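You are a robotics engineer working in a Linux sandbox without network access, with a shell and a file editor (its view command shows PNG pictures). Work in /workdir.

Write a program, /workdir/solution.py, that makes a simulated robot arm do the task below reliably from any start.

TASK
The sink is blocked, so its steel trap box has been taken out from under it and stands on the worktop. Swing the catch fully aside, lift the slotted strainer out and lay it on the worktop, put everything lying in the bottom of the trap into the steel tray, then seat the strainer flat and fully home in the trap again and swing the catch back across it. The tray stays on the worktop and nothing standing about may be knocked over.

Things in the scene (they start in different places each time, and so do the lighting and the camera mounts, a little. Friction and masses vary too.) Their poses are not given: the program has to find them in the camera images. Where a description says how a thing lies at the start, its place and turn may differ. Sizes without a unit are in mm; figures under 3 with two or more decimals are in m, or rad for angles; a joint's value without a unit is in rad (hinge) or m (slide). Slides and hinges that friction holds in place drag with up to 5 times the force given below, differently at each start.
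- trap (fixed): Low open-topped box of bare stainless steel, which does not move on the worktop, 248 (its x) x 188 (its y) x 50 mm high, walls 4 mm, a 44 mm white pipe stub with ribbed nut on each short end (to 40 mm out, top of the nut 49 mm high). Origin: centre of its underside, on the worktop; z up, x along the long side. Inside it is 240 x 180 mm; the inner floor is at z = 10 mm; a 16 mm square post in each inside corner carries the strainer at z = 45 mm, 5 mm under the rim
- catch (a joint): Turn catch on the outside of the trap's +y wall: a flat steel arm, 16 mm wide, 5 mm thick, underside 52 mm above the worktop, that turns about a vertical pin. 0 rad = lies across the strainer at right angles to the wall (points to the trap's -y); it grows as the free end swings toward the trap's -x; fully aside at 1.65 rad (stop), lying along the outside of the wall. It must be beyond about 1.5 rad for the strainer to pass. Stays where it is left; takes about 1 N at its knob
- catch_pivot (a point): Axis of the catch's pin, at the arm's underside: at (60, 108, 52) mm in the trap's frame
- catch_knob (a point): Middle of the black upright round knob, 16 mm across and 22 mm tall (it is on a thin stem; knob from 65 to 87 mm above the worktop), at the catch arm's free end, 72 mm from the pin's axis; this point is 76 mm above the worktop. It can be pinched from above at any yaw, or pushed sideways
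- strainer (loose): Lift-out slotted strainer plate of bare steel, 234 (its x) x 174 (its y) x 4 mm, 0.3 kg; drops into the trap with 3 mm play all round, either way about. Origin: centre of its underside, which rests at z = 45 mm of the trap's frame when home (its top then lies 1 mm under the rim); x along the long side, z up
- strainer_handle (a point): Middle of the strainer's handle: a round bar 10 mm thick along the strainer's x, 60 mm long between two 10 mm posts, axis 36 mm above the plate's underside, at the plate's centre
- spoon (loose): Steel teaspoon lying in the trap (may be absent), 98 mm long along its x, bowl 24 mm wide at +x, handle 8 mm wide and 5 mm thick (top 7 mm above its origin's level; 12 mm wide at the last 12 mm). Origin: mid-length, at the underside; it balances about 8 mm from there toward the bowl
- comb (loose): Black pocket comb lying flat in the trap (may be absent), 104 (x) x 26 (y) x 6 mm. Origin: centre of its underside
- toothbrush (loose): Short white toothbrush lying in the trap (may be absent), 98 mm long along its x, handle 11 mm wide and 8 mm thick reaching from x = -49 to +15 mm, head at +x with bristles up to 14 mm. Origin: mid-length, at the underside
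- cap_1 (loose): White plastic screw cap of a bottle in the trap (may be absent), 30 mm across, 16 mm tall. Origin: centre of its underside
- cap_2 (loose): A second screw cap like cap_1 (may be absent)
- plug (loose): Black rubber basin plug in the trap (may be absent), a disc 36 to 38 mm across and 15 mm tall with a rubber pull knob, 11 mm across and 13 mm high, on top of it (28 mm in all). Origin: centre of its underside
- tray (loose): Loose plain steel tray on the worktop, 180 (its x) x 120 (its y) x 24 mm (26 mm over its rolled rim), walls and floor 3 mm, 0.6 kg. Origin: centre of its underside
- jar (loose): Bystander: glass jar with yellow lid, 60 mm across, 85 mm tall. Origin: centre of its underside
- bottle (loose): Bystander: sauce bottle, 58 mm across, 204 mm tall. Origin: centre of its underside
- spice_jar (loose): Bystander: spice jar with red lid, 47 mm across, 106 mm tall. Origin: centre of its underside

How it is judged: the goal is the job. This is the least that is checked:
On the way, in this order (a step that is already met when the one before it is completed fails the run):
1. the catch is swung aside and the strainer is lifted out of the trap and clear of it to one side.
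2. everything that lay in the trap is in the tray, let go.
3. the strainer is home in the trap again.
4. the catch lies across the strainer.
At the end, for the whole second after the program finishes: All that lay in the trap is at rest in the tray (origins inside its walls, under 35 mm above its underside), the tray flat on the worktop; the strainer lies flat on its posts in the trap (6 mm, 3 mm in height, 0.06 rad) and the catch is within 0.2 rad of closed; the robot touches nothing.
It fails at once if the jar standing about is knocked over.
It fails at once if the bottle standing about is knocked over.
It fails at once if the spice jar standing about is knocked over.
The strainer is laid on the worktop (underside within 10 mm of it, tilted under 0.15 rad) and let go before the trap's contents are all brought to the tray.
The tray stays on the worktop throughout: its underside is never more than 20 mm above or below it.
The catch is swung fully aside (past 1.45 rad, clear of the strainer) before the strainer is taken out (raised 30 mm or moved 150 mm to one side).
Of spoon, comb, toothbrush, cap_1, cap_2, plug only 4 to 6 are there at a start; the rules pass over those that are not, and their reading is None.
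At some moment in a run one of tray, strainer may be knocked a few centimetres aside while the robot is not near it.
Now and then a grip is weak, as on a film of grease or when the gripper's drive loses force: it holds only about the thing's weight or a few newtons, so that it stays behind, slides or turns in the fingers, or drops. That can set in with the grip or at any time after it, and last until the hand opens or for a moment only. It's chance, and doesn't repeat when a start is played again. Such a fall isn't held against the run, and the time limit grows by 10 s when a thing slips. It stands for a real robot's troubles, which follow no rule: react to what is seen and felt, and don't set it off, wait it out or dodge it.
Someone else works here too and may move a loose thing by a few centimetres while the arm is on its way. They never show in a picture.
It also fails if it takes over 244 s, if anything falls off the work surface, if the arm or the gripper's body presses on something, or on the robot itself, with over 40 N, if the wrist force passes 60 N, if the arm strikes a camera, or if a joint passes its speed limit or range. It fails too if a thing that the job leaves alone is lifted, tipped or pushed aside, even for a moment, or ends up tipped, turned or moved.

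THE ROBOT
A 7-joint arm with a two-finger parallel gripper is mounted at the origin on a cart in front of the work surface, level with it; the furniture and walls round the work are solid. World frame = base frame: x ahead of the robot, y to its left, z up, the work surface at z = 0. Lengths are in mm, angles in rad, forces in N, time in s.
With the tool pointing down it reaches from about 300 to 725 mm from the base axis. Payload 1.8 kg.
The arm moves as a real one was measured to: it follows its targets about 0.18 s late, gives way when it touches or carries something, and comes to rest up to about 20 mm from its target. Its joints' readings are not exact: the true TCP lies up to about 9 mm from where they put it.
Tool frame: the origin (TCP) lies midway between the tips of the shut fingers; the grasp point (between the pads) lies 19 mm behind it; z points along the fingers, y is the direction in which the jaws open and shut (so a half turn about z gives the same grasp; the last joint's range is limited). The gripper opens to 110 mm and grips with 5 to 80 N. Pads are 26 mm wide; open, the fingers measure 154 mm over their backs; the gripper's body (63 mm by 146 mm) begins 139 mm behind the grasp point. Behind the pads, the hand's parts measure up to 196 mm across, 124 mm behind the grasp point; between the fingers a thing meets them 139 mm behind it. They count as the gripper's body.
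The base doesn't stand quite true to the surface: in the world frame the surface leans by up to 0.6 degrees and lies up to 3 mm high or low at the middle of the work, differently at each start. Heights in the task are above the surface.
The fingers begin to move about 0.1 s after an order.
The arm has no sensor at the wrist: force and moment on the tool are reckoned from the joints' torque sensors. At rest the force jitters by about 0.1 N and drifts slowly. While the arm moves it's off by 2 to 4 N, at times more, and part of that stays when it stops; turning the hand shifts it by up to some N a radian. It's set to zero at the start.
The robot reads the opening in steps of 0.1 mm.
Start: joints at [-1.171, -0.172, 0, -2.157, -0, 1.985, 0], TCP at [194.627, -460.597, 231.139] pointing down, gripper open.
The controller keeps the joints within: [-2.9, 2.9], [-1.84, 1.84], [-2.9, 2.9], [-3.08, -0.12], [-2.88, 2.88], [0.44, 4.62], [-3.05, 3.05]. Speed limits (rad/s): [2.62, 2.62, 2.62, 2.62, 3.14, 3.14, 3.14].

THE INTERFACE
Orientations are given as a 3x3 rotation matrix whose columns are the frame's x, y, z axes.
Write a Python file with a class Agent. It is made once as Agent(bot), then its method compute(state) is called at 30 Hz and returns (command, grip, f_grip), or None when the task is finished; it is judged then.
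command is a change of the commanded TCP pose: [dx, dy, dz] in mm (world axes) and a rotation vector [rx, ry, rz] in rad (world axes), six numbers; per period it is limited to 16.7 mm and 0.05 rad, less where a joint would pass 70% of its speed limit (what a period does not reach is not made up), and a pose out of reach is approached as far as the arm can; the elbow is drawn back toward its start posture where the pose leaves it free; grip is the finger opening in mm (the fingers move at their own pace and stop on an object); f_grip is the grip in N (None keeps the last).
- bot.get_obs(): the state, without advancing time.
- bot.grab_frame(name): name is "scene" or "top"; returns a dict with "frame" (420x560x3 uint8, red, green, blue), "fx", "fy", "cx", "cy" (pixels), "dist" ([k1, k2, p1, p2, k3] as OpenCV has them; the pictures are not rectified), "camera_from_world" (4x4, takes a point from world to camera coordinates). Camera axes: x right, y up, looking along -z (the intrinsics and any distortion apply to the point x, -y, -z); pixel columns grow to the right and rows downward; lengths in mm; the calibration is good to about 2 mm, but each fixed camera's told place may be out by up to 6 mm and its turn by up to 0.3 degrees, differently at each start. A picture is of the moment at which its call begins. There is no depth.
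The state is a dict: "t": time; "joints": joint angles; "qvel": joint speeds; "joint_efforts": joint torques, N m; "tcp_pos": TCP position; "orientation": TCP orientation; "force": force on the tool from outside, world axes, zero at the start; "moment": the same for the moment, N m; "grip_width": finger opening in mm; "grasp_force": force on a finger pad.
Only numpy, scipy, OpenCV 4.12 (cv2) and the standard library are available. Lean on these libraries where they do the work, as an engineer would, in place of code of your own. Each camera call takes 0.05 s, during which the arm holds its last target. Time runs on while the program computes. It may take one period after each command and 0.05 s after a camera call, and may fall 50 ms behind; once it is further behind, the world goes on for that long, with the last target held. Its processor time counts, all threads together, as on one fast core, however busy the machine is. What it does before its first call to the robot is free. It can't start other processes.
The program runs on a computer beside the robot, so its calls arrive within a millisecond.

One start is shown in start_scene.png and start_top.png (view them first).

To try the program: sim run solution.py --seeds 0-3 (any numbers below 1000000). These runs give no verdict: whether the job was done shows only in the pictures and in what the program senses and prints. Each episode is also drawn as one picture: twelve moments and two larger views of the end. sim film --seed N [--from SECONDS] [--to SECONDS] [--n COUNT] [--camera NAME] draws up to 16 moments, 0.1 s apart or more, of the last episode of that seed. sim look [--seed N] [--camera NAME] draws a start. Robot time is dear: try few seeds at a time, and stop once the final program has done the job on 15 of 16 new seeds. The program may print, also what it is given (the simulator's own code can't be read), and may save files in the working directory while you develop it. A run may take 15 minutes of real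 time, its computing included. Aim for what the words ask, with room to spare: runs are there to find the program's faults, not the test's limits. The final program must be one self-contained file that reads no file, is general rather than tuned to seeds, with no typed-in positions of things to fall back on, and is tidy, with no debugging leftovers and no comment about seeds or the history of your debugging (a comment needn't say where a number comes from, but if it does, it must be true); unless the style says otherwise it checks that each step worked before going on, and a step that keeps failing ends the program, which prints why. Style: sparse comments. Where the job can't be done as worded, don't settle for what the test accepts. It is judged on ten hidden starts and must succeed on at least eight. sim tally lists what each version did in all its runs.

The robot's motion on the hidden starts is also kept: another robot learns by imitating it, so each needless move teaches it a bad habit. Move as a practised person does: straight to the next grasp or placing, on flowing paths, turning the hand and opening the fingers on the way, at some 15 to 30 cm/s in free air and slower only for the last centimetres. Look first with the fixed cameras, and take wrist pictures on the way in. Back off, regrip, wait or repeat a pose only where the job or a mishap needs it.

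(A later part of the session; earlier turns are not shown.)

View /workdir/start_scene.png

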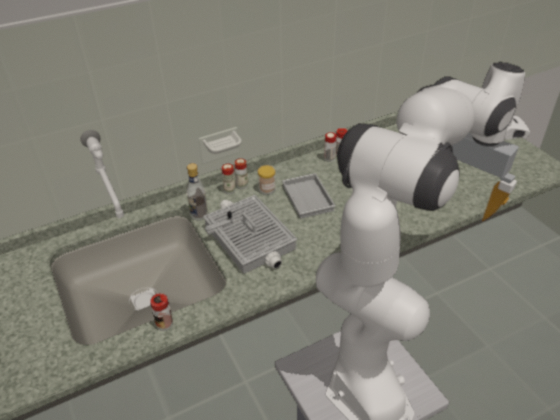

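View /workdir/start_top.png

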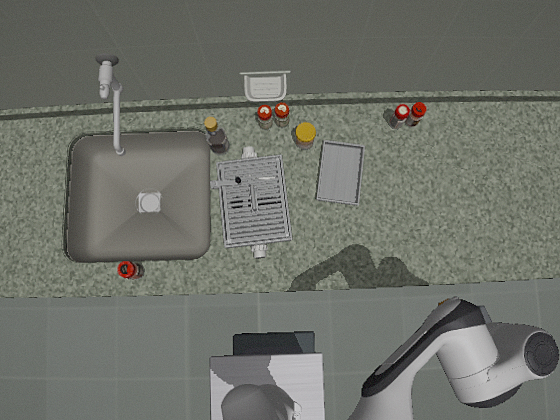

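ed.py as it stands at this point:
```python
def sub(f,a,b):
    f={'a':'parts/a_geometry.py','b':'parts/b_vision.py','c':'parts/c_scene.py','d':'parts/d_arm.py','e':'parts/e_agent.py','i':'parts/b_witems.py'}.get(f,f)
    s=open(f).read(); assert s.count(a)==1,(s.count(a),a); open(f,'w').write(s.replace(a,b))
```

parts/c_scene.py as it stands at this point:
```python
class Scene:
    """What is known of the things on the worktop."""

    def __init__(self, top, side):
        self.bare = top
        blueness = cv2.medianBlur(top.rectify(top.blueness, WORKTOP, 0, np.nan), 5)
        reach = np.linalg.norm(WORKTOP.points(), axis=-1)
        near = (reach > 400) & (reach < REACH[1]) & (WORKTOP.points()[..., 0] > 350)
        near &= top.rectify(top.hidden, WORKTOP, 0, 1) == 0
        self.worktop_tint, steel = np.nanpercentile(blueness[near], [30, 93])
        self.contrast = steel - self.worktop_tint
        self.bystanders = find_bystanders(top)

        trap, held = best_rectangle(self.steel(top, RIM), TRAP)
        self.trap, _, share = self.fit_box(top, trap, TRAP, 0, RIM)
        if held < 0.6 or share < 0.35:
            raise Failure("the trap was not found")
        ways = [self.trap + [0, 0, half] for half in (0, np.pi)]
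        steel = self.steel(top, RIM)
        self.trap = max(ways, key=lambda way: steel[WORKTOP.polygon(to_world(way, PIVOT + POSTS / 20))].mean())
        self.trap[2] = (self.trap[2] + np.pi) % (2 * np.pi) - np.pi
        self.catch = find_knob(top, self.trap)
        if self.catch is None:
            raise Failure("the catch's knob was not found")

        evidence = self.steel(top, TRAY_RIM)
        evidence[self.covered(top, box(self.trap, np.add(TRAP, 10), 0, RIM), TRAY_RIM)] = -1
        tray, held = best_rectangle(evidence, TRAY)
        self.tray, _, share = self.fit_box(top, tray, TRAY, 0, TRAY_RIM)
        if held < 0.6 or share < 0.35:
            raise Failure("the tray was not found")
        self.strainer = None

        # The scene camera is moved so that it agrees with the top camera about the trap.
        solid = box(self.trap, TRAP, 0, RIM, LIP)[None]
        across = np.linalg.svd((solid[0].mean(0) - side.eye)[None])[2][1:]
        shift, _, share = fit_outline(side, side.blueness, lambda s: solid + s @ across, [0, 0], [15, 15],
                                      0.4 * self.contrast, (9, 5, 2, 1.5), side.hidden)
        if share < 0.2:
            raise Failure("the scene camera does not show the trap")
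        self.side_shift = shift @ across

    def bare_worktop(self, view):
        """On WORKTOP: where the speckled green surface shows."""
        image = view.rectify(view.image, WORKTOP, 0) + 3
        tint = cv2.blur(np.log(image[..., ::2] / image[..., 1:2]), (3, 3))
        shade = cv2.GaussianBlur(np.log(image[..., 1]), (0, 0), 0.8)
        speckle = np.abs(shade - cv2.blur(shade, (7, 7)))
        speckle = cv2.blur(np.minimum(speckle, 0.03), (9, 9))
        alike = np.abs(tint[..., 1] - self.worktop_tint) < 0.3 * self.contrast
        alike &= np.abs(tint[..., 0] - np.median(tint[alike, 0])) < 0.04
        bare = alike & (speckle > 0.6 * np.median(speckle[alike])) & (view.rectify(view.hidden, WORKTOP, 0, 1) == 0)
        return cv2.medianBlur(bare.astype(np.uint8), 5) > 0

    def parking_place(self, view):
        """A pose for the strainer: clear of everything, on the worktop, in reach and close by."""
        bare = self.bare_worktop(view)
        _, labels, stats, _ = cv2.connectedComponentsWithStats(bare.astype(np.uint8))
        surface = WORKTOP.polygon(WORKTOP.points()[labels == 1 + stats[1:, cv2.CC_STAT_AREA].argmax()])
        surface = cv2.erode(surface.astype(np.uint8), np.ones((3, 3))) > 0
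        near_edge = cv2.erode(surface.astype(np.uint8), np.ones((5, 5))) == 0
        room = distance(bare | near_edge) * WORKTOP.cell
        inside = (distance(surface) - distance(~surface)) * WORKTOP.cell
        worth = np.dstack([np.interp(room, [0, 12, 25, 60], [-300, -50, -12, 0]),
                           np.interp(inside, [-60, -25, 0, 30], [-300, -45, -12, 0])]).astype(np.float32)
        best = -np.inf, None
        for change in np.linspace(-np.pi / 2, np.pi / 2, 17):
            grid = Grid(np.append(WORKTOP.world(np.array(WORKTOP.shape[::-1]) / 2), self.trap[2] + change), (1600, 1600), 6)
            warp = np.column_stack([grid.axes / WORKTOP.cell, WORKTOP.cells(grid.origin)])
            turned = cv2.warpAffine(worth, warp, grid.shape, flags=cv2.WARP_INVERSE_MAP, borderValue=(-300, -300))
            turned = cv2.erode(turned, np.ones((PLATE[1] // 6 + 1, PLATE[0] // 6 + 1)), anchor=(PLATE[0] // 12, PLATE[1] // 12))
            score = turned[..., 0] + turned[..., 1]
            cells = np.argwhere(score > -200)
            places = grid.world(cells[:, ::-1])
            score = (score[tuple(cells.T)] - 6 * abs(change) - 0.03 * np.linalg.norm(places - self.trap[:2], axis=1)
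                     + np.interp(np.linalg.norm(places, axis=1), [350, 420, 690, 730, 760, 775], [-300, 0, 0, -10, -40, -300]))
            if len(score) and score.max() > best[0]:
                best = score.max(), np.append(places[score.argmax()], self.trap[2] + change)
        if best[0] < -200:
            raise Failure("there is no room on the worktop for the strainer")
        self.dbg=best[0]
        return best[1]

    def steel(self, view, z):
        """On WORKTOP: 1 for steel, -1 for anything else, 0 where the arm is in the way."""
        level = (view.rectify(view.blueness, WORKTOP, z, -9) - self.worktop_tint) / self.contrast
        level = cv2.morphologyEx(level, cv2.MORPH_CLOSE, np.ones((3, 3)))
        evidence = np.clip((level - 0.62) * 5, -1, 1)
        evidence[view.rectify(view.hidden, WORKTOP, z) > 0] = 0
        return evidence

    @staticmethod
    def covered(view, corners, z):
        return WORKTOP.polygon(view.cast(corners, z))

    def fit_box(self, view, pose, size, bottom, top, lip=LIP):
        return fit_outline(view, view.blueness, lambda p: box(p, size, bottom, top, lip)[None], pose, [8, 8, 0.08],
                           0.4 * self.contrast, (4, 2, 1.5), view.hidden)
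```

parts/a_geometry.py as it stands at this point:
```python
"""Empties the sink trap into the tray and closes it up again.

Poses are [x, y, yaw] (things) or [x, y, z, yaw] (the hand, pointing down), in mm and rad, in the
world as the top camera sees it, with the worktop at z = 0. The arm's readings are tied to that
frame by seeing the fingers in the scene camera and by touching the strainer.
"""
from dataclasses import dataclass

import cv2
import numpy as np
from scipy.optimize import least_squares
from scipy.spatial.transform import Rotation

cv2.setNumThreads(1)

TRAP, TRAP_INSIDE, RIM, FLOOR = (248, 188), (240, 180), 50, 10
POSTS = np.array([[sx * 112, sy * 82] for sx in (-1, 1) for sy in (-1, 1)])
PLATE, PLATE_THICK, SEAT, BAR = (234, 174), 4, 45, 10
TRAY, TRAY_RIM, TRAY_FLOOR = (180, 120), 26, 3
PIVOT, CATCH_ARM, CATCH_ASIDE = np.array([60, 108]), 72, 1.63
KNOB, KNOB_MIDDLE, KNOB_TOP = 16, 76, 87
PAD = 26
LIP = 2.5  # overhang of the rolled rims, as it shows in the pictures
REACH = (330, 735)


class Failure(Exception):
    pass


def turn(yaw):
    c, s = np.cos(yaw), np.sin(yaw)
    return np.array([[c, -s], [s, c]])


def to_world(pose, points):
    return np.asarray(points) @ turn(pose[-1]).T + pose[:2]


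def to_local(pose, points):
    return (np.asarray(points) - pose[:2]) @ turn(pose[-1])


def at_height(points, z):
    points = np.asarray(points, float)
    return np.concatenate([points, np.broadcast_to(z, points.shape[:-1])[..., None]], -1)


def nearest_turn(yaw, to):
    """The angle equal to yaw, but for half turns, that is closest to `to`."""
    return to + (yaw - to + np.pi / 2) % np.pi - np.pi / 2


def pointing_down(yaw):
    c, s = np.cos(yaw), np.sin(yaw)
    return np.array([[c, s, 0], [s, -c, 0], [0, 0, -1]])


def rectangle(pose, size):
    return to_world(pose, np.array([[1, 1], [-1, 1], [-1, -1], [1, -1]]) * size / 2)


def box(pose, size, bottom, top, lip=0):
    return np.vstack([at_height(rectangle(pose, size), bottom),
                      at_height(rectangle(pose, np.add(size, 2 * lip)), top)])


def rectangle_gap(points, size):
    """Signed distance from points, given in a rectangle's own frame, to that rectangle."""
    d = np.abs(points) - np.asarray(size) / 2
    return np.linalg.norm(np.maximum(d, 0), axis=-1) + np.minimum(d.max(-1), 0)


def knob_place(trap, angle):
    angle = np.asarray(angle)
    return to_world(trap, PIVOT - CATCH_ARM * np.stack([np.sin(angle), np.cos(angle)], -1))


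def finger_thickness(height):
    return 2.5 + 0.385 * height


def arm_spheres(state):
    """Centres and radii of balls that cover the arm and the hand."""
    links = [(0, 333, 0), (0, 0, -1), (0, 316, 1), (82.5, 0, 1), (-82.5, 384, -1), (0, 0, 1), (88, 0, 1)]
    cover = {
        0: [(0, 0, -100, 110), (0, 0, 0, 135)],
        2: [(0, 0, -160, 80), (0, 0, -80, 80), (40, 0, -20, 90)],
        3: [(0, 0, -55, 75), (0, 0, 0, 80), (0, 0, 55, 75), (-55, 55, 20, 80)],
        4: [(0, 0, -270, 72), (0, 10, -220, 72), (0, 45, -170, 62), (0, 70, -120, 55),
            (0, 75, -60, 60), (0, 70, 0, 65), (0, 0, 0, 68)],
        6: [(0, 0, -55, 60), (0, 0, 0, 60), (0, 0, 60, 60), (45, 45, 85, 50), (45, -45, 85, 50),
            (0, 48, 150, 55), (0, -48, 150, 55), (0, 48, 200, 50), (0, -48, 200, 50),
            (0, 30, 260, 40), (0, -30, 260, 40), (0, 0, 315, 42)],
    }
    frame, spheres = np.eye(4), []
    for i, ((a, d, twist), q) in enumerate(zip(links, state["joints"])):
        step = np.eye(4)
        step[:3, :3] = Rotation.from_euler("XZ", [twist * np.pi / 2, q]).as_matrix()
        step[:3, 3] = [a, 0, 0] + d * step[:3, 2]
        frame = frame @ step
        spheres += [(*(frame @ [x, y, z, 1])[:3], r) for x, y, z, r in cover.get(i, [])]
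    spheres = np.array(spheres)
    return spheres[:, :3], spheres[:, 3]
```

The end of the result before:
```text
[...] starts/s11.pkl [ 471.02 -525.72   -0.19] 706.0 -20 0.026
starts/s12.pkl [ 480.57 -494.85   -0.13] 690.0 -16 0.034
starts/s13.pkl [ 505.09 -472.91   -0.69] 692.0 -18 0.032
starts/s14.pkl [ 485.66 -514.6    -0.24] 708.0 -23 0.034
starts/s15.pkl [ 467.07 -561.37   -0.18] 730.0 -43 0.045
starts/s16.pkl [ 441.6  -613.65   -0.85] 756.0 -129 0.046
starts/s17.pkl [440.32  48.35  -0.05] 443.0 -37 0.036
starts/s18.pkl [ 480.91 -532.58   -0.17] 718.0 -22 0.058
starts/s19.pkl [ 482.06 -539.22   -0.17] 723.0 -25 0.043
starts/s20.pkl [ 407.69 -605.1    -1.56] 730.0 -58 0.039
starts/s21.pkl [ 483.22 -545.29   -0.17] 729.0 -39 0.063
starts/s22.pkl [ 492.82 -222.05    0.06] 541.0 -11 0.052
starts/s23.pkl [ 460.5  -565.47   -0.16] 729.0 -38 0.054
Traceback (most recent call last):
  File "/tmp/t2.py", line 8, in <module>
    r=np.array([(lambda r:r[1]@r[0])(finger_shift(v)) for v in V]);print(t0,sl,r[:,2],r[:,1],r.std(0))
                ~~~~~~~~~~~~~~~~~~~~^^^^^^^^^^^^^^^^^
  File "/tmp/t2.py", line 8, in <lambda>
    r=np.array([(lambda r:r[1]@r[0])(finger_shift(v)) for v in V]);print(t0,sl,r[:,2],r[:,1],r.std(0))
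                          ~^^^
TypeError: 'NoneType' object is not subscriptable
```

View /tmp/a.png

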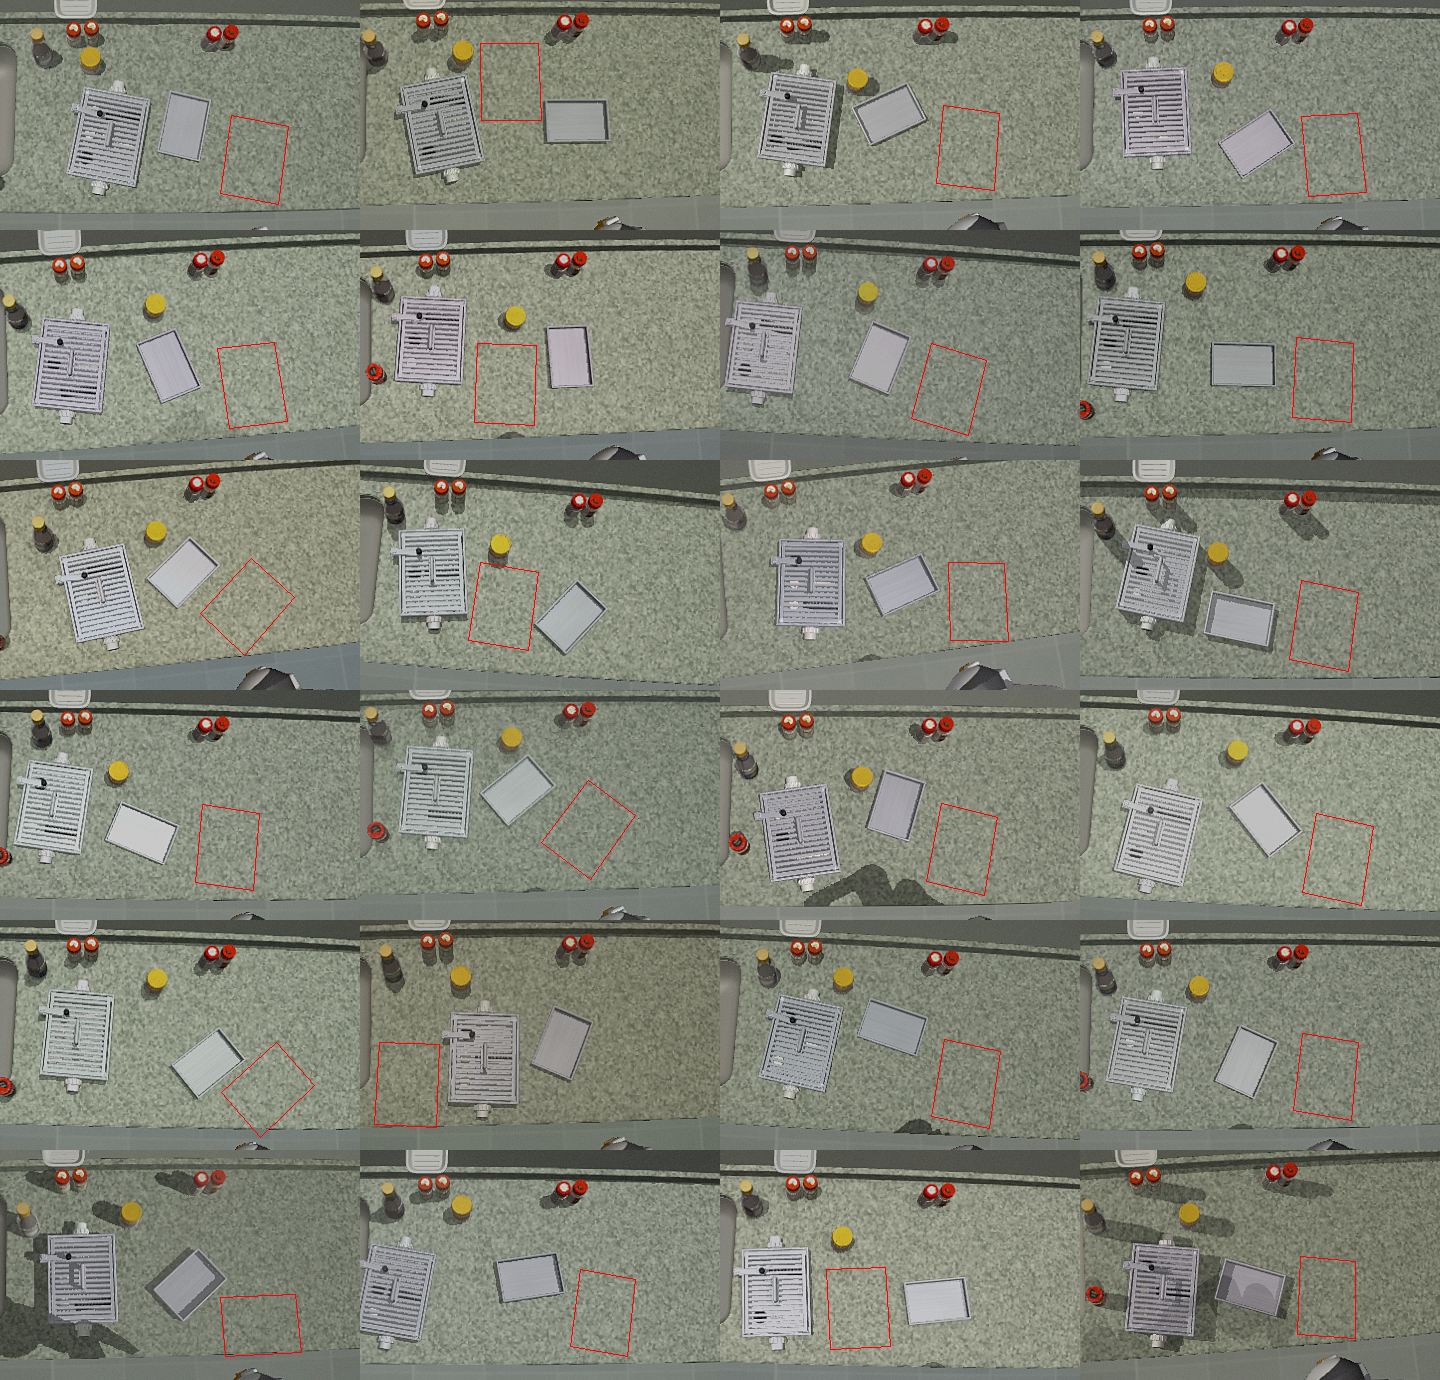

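```bash
cd /workdir; python3 - <<'E'
from ed import sub
sub('c','[350, 420, 690, 730, 760, 775], [-300, 0, 0, -10, -40, -300]','[350, 420, 700, 740, 770, 785], [-300, 0, 0, -10, -28, -300]')
sub('c','''        room = distance(bare | near_edge) * WORKTOP.cell
''','''        room = distance(bare | near_edge) * WORKTOP.cell
        for x, y, radius, _ in self.bystanders:
            room = np.minimum(room, np.linalg.norm(WORKTOP.points() - [x, y], axis=-1) - radius - 15)
''')
sub('c','        self.dbg=best[0]\n','')
sub('c','''    def parking_place(self, view):''','''    def obstacles(self):
        """The bystanders and the catch's knob, as upright cylinders."""
        return np.vstack([self.bystanders, [*knob_place(self.trap, self.catch), KNOB / 2, KNOB_TOP]])

    def parking_place(self, view):''')
sub('a','def arm_spheres','''def clearance(poses, opening, cylinders, load=None):
    """For each hand pose, the least gap between the cylinders and the hand with its load."""
    parts = [((PAD, opening + 2 * finger_thickness(h + 20)), h) for h in range(0, 100, 20)]
    parts += [((44, opening + 86), 95), ((63, 146), 158)]
    if load is not None:
        parts.append((load, -5))
    poses = np.reshape(poses, (-1, 1, 4))
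    dx, dy = np.moveaxis(cylinders[:, :2] - poses[..., :2], -1, 0)
    c, s = np.cos(poses[..., 3]), np.sin(poses[..., 3])
    local = np.stack([c * dx + s * dy, c * dy - s * dx], -1)
    gaps = [np.maximum(rectangle_gap(local, size) - cylinders[:, 2], poses[..., 2] + bottom - cylinders[:, 3])
            for size, bottom in parts]
    return np.min(gaps, axis=(0, 2), initial=np.inf)


def arm_spheres''')
E
cat > parts/d_arm.py <<'E'
UP = np.array([0, 0, 1, 0])
SPEED, LIFT_SPEED, CREEP, TURN_SPEED = 280, 220, 28, 1.2


class Stroke:
    """One smooth move. The hand follows the sum of overlapping strokes, which rounds the corners."""

    def __init__(self, delta, cruise, ramp, start=0.0, curve=None):
        self.delta, self.cruise, self.ramp, self.start = np.asarray(delta, float), max(cruise, 0.05), ramp, start
        self.curve = curve

    @property
    def end(self):
        return self.start + self.cruise + self.ramp

    def progress(self, t):
        def run(t):
            rising = np.clip(t, 0, self.ramp)
            return (rising - np.sin(np.pi * rising / self.ramp) * self.ramp / np.pi) / 2 + np.maximum(t - self.ramp, 0)
        return (run(t - self.start) - run(t - self.start - self.cruise)) / self.cruise

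    def at(self, t):
        return self.curve(self.progress(t)) if self.curve else self.progress(t)[:, None] * self.delta

    def time_to(self, length):
        """How long after its start the stroke has covered that many mm."""
        t = np.linspace(self.start, self.end, 40)
        return np.interp(length, self.progress(t) * np.linalg.norm(self.delta[:3]), t) - self.start


def straight(delta, speed, start=0.0):
    length = np.linalg.norm(delta[:3])
    least = np.sqrt(length / 800)
    return Stroke(delta, max(length / speed, abs(delta[3]) / TURN_SPEED, least), np.clip(least, 0.25, 0.5), start)


def arch(start, goal, height, leave, arrive, speed=SPEED):
    """Up, across and down; the hand goes sideways only above the levels `leave` and `arrive`."""
    height = max(height, goal[2])
    up = straight(UP * max(height - start[2], 0), LIFT_SPEED)
    across = straight((goal - start) * (1 - UP), speed)
    down = straight(UP * (goal[2] - max(height, start[2])), LIFT_SPEED)
    if leave > start[2]:
        across.start = max(up.time_to(leave - start[2]) - across.time_to(2), 0)
    arrived = across.end - across.time_to(1.5)
    down.start = max(arrived - down.time_to(max(height, start[2]) - arrive), up.end - up.ramp / 2)
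    return [up, across, down]


def trace(start, strokes):
    t = np.arange(0, max(stroke.end for stroke in strokes) + 0.06, 0.06)
    return start + sum(stroke.at(t) for stroke in strokes)


class Arm:
    """Makes the lagging, springy arm follow the planned strokes: feedforward plus PI feedback."""

    DELAY, LAG, INERTIA, STEP = 0.07, 0.125, 0.011, 0.08
    GAIN, INTEGRAL = np.array([0.9] * 3 + [0.5] * 3), np.array([4.0] * 3 + [3.0] * 3)
    MOST_BIAS = np.array([28] * 3 + [0.08] * 3)

    def __init__(self, state):
        self.state = state
        self.base = np.append(state["tcp_pos"], np.arctan2(*state["orientation"][1::-1, 0]))
        self.offset = np.zeros(4)  # the arm's readings minus the world
        self.strokes = []
        self.bias = np.zeros(6)
        self.firm = np.eye(3)  # the directions in which errors are integrated; in the others the hand yields
        self.sent = self.base[:3].copy(), Rotation.from_matrix(state["orientation"])
        self.sent_at = state["t"]

    @property
    def t(self):
        return self.state["t"]

    @property
    def soon(self):
        return self.t + self.DELAY + self.STEP

    @property
    def end(self):
        return max([stroke.end for stroke in self.strokes], default=self.t)

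    @property
    def goal(self):
        return self.base + sum(stroke.delta for stroke in self.strokes) - self.offset

    @property
    def pose(self):
        yaw = nearest_turn(np.arctan2(*self.state["orientation"][1::-1, 0]), self.planned([self.t])[0, 3])
        return np.append(self.state["tcp_pos"], yaw) - self.offset

    def planned(self, times):
        return sum((stroke.at(np.array(times)) for stroke in self.strokes), np.tile(self.base, (len(times), 1)))

    def follow(self, *strokes):
        for stroke in strokes:
            stroke.start += self.soon
        self.strokes += strokes

    def halt(self):
        """Drops the plan where the hand has come up against something."""
        self.base, self.strokes = self.goal + self.offset, []
        self.base[2] = self.state["tcp_pos"][2]

    def brake(self):
        """Drops the plan in mid-air, coming to rest gently."""
        before, after = self.planned([self.soon - 0.02, self.soon])
        velocity, start = (after - before) / 0.02, self.soon
        run_out = Stroke(velocity * 5.15, 5.15 + 0.15, 0.3, start - 5.3)
        run_out.delta = velocity * run_out.cruise
        self.base, self.strokes = after - run_out.at(np.array([start]))[0], [run_out]

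    def recalibrate(self, offset):
        change = np.append(offset, 0) - self.offset
        self.offset = self.offset + change
        self.follow(Stroke(change, 0.15, 0.2))

    def command(self):
        for stroke in [stroke for stroke in self.strokes if stroke.end < self.t]:
            self.base = self.base + stroke.delta
            self.strokes.remove(stroke)
        ahead = self.t + self.DELAY
        now, before, middle, after = self.planned([self.t, ahead - self.STEP, ahead, ahead + self.STEP])
        lead = middle + self.LAG * (after - before) / (2 * self.STEP)
        lead[:3] += self.INERTIA * (after - 2 * middle + before)[:3] / self.STEP ** 2
        tilt = Rotation.from_matrix(pointing_down(now[3]) @ self.state["orientation"].T).as_rotvec()
        error = np.append(now[:3] - self.state["tcp_pos"], tilt)
        error = np.clip(error, -self.MOST_BIAS / 2, self.MOST_BIAS / 2)
        self.bias += self.INTEGRAL * np.append(self.firm @ error[:3], error[3:]) * min(self.t - self.sent_at, 0.07)
        self.bias = np.clip(self.bias, -self.MOST_BIAS, self.MOST_BIAS)
        push = self.bias + self.GAIN * error
        move = lead[:3] + push[:3] - self.sent[0]
        spin = (Rotation.from_rotvec(push[3:]) * Rotation.from_matrix(pointing_down(lead[3])) * self.sent[1].inv()).as_rotvec()
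        move /= max(1, np.linalg.norm(move) / 16.5)
        spin /= max(1, np.linalg.norm(spin) / 0.049)
        self.sent, self.sent_at = (self.sent[0] + move, Rotation.from_rotvec(spin) * self.sent[1]), self.t
        return np.append(move, spin)


E
cat > parts/e_agent.py <<'E'
LEVEL = np.diag([1.0, 1.0, 0.0])
KNOB_OPENING, BAR_OPENING = 44, 46


class Agent:
    def __init__(self, bot):
        self.bot = bot
        self.arm = Arm(bot.get_obs())
        self.scene = None
        self.opening, self.grip_force = 110, 20
        self.offset_information = np.diag(1 / np.array([7.0, 7.0, 4.0]) ** 2)
        self.offset_evidence = np.zeros(3)
        self.job = self.do_job()

    def compute(self, state):
        self.arm.state = state
        try:
            next(self.job)
        except StopIteration:
            return None
        except Failure as failure:
            print("Stopped:", failure)
            return None
        return self.arm.command(), self.opening, self.grip_force

    @property
    def width(self):
        return self.arm.state["grip_width"]

    def look(self, camera):
        view = View(*reversed([self.bot.get_obs(), self.bot.grab_frame(camera)]))
        if camera == "scene" and self.scene:
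            view.eye = view.eye - self.scene.side_shift
        self.arm.state = self.bot.get_obs()
        return view

    def learn_offset(self, directions, values, spread):
        self.offset_information += directions.T @ directions / spread ** 2
        self.offset_evidence += directions.T @ values / spread ** 2
        self.arm.recalibrate(np.linalg.solve(self.offset_information, self.offset_evidence))

    def sight_fingers(self):
        seen = finger_shift(self.look("scene"))
        if seen:
            self.learn_offset(seen[0], -seen[1], 1.0)
        return bool(seen)

    def until(self, time):
        while self.arm.t < time:
            yield

    def travel(self, goal, height, leave, arrive, load=None, speed=SPEED, obstacles=None):
        """Sets off on the lowest arch that passes the obstacles; returns its three strokes."""
        start = self.arm.goal
        obstacles = self.scene.obstacles() if obstacles is None else obstacles
        opening = max(self.opening, self.width) if self.opening < 100 else self.opening
        wanted = min(20, clearance([start, goal], opening, obstacles, load).min() - 2)
        best = -np.inf, None
        for rise, steep in [(0, 0), (20, 0), (40, 0), (40, 1), (65, 0), (65, 1), (100, 1), (150, 1)]:
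            strokes = arch(start, goal, height + rise, leave + rise * steep, arrive + rise * steep, speed)
            gap = clearance(trace(start, strokes), opening, obstacles, load).min()
            if gap > best[0] + 1:
                best = gap, strokes
            if gap >= wanted:
                break
        self.arm.state = self.bot.get_obs()
        self.arm.firm = np.eye(3)
        self.arm.follow(*best[1])
        return best[1]

    def touch_down(self, down, depth):
        """Carries a descent on slowly for `depth` mm; returns whether something stopped it."""
        arm = self.arm
        yield from self.until(down.end - 0.45)
        arm.follow(Stroke(-UP * depth, depth / CREEP, 0.25, max(down.end - 0.3 - arm.soon, 0)))
        forces, heights = [], []
        while arm.t < arm.end:
            forces.append(arm.state["force"][2])
            heights.append(arm.state["tcp_pos"][2])
            behind = heights[-1] - arm.planned([arm.t])[0, 2]
            pressed = forces[-1] - np.median(forces[:-2][-15:] or forces)
            stalled = len(heights) > 3 and heights[-4] - heights[-1] < 0.45
            if pressed > 9 or (stalled and behind > 1.5 and pressed > 2.5):
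                arm.halt()
                arm.firm = LEVEL
                return True
            yield
        return False

    def close(self, force):
        """Shuts the fingers, the hand yielding to what they meet; returns the width they stop at."""
        self.opening, self.grip_force = 0, force
        self.arm.firm = np.zeros((3, 3))
        began, widths = self.arm.t, []
        while self.arm.t < began + 1.2:
            yield
            widths.append(self.width)
            if self.arm.t > began + 0.25 and np.ptp(widths[-3:]) < 0.35:
                break
        return self.width

    def release(self, opening):
        self.opening = opening
        yield from self.until(self.arm.t + 0.1)

    def swing_catch(self, angle):
        scene, arm = self.scene, self.arm
        arc = knob_place(scene.trap, np.linspace(scene.catch, angle, 12))
        grip_z = KNOB_MIDDLE - 12
        yaws = nearest_turn(scene.trap[2], arm.goal[3]) + np.array([0, -0.4, 0.4, -0.8, 0.8, -1.2, 1.2, -1.57])
        yaw = max(yaws, key=lambda yaw: min(18, clearance([[*p, grip_z, yaw] for p in arc], KNOB_OPENING, scene.bystanders).min()))
        self.opening = KNOB_OPENING
        _, across, down = self.travel(np.array([*arc[0], grip_z, yaw]), 115, 100, KNOB_TOP + 12, obstacles=scene.bystanders)
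        yield from self.until(across.end - 0.4)
        self.sight_fingers()
        yield from self.until(arm.end - 0.12)
        width = yield from self.close(10)
        self.sight_fingers()
        begin, sweep = scene.catch, angle - scene.catch
        def curve(share):
            return np.pad(knob_place(scene.trap, begin + share * sweep) - arc[0], ((0, 0), (0, 2)))
        swing = Stroke(np.append(arc[-1] - arc[0], [0, 0]), abs(sweep) * CATCH_ARM / 110, 0.4, curve=curve)
        arm.follow(swing)
        while arm.t < swing.end:
            radial = arm.pose[:2] - to_world(scene.trap, PIVOT)
            radial = np.append(radial / np.linalg.norm(radial), 0)
            arm.firm = np.eye(3) - np.outer(radial, radial)
            yield
        scene.catch = angle
        print('knob', width, self.width, to_local(scene.trap, arm.pose[:2]), arm.offset)
        yield from self.release(KNOB_OPENING)

    def do_job(self):
        top = self.look("top")
        self.scene = scene = Scene(top, self.look("scene"))
        arm = self.arm
        park = scene.parking_place(top)
        yield from self.swing_catch(CATCH_ASIDE)
        self.opening = BAR_OPENING
        plate_top = SEAT + PLATE_THICK
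        yaw = nearest_turn(scene.trap[2], arm.goal[3])
        _, across, down = self.travel(np.array([*scene.trap[:2], plate_top + 12, yaw]), 106, 97, 98, obstacles=scene.bystanders)
        yield from self.until(across.end)
        print('catch seen', find_knob(self.look("scene"), scene.trap))
        touched = yield from self.touch_down(down, 28)
        print('touch', touched, arm.pose, arm.offset)
        self.learn_offset(np.eye(3)[2:], [arm.state["tcp_pos"][2] - plate_top], 0.3)
        arm.follow(Stroke(UP * (plate_top + 1.5 - arm.goal[2]), 0.15, 0.2))
        yield from self.until(arm.end - 0.15)
        print('bar', (yield from self.close(50)), arm.offset, to_local(scene.trap, arm.pose[:2]))
        print(finger_shift(self.look("scene")))
        _, across, down = self.travel(np.array([*park[:2], PLATE_THICK + 16, yaw + park[2] - scene.trap[2]]), 80, 68, 42, load=PLATE, speed=250)
        print('park', (yield from self.touch_down(down, 30)), arm.pose, park)
        self.look("top"); self.look("scene")
        yield from self.release(BAR_OPENING)
        _, across, down = self.travel(np.array([*scene.trap[:2], 70, yaw]), 80, 55, 70)
        yield from self.until(across.start + 0.3)
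        self.look("top")
        yield from self.until(arm.end)
        self.look("top"); self.look("scene")
E
cat > devtail.py <<'E'


import pickle as _p, os as _o, time as _t, traceback as _tb
np.set_printoptions(precision=2, suppress=True, linewidth=200)
class _Bot:
    def __init__(s, bot): s.bot=bot; s.pics=[]
    def get_obs(s): return s.bot.get_obs()
    def grab_frame(s, n):
        o=s.bot.get_obs(); d=s.bot.grab_frame(n); s.pics.append((n,d,o)); return d
_A=Agent
class Agent(_A):
    def __init__(s, bot):
        s._log=[]; _A.__init__(s,_Bot(bot))
    def compute(s, st):
        t=_t.process_time()
        try: r=_A.compute(s,st)
        except Exception:
            print(_tb.format_exc()); r=None
        a=s.arm
        s._log.append(dict(a.state,ref=a.planned([a.t])[0],bias=a.bias.copy(),offset=a.offset.copy(),op=s.opening,cpu=_t.process_time()-t,where=_where(s.job)))
        if r is None:
            _o.makedirs('logs',exist_ok=True)
            key='%d'%(abs(s.bot.pics[0][1]['camera_from_world'][:3,3].sum())*100)
            _p.dump((s._log,s.bot.pics),open('logs/%s.pkl'%key,'wb')); print('log',key)
        return r
def _where(g):
    o=[]
    while g is not None and g.gi_frame is not None:
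        o.append(g.gi_code.co_name); g=g.gi_yieldfrom
    return '/'.join(o[1:])
E
cat > build.sh <<'E'
cat parts/*.py > solution.py; cat solution.py devtail.py > dev.py
E
cat > show.py <<'E'
import pickle,sys,numpy as np
np.set_printoptions(precision=1,suppress=True,linewidth=220,floatmode='fixed',sign=' ')
L,P=pickle.load(open('logs/%s.pkl'%sys.argv[1],'rb'));a,b,k=map(float,sys.argv[2:5])
f=lambda v:' '.join('%6.1f'%x for x in v)
for l in [l for l in L if a<=l['t']<=b][::int(k)]:
    R=l['orientation'];ye=(np.arctan2(R[1,0],R[0,0])-l['ref'][3]+np.pi)%(2*np.pi)-np.pi
    print('%5.2f'%l['t'],f(l['tcp_pos']-l['offset'][:3]),'%5.2f'%l['ref'][3],'|e',f(l['tcp_pos']-l['ref'][:3]),'%3.0f %3.0f %3.0f'%(R[0,2]*1e3,R[1,2]*1e3,ye*1e3),'|F',f(l['force']),'|w %.0f %.1f %.1f'%(l['op'],l['grip_width'],l['grasp_force']),l['where'][-28:])
E
sh build.sh; sim run dev.py --seeds 2
```

```text
seed 2: ran (15.53 s, 0.15 s of it while the program computed)
  peaks (forces smoothed over 0.04 s; joint_speed as a share of its limit): {'wrist_N': 9.03, 'joint_speed': 0.37}; upsets: ['tray was moved 19 mm at 9.1 s']
  printed:
    knob 13.536000000000001 13.677000000000001 [-20.28 113.92] [ 8.67 -7.38  4.11  0.  ]
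    catch seen 1.6150000000000015
    touch True [576.51 -40.83  47.79  -0.16] [ 8.67 -7.38  4.11  0.  ]
    bar 6.063000000000001 [ 9.94 -7.9   2.91  0.  ] [-1.38 -1.04]
    None
    park True [ 498.05 -556.29   17.13   -0.14] [ 483.66 -557.29   -0.16]
    log 192971
seed 2 drawn, picture: /workdir/pics/film_26_2.png
1 run
```

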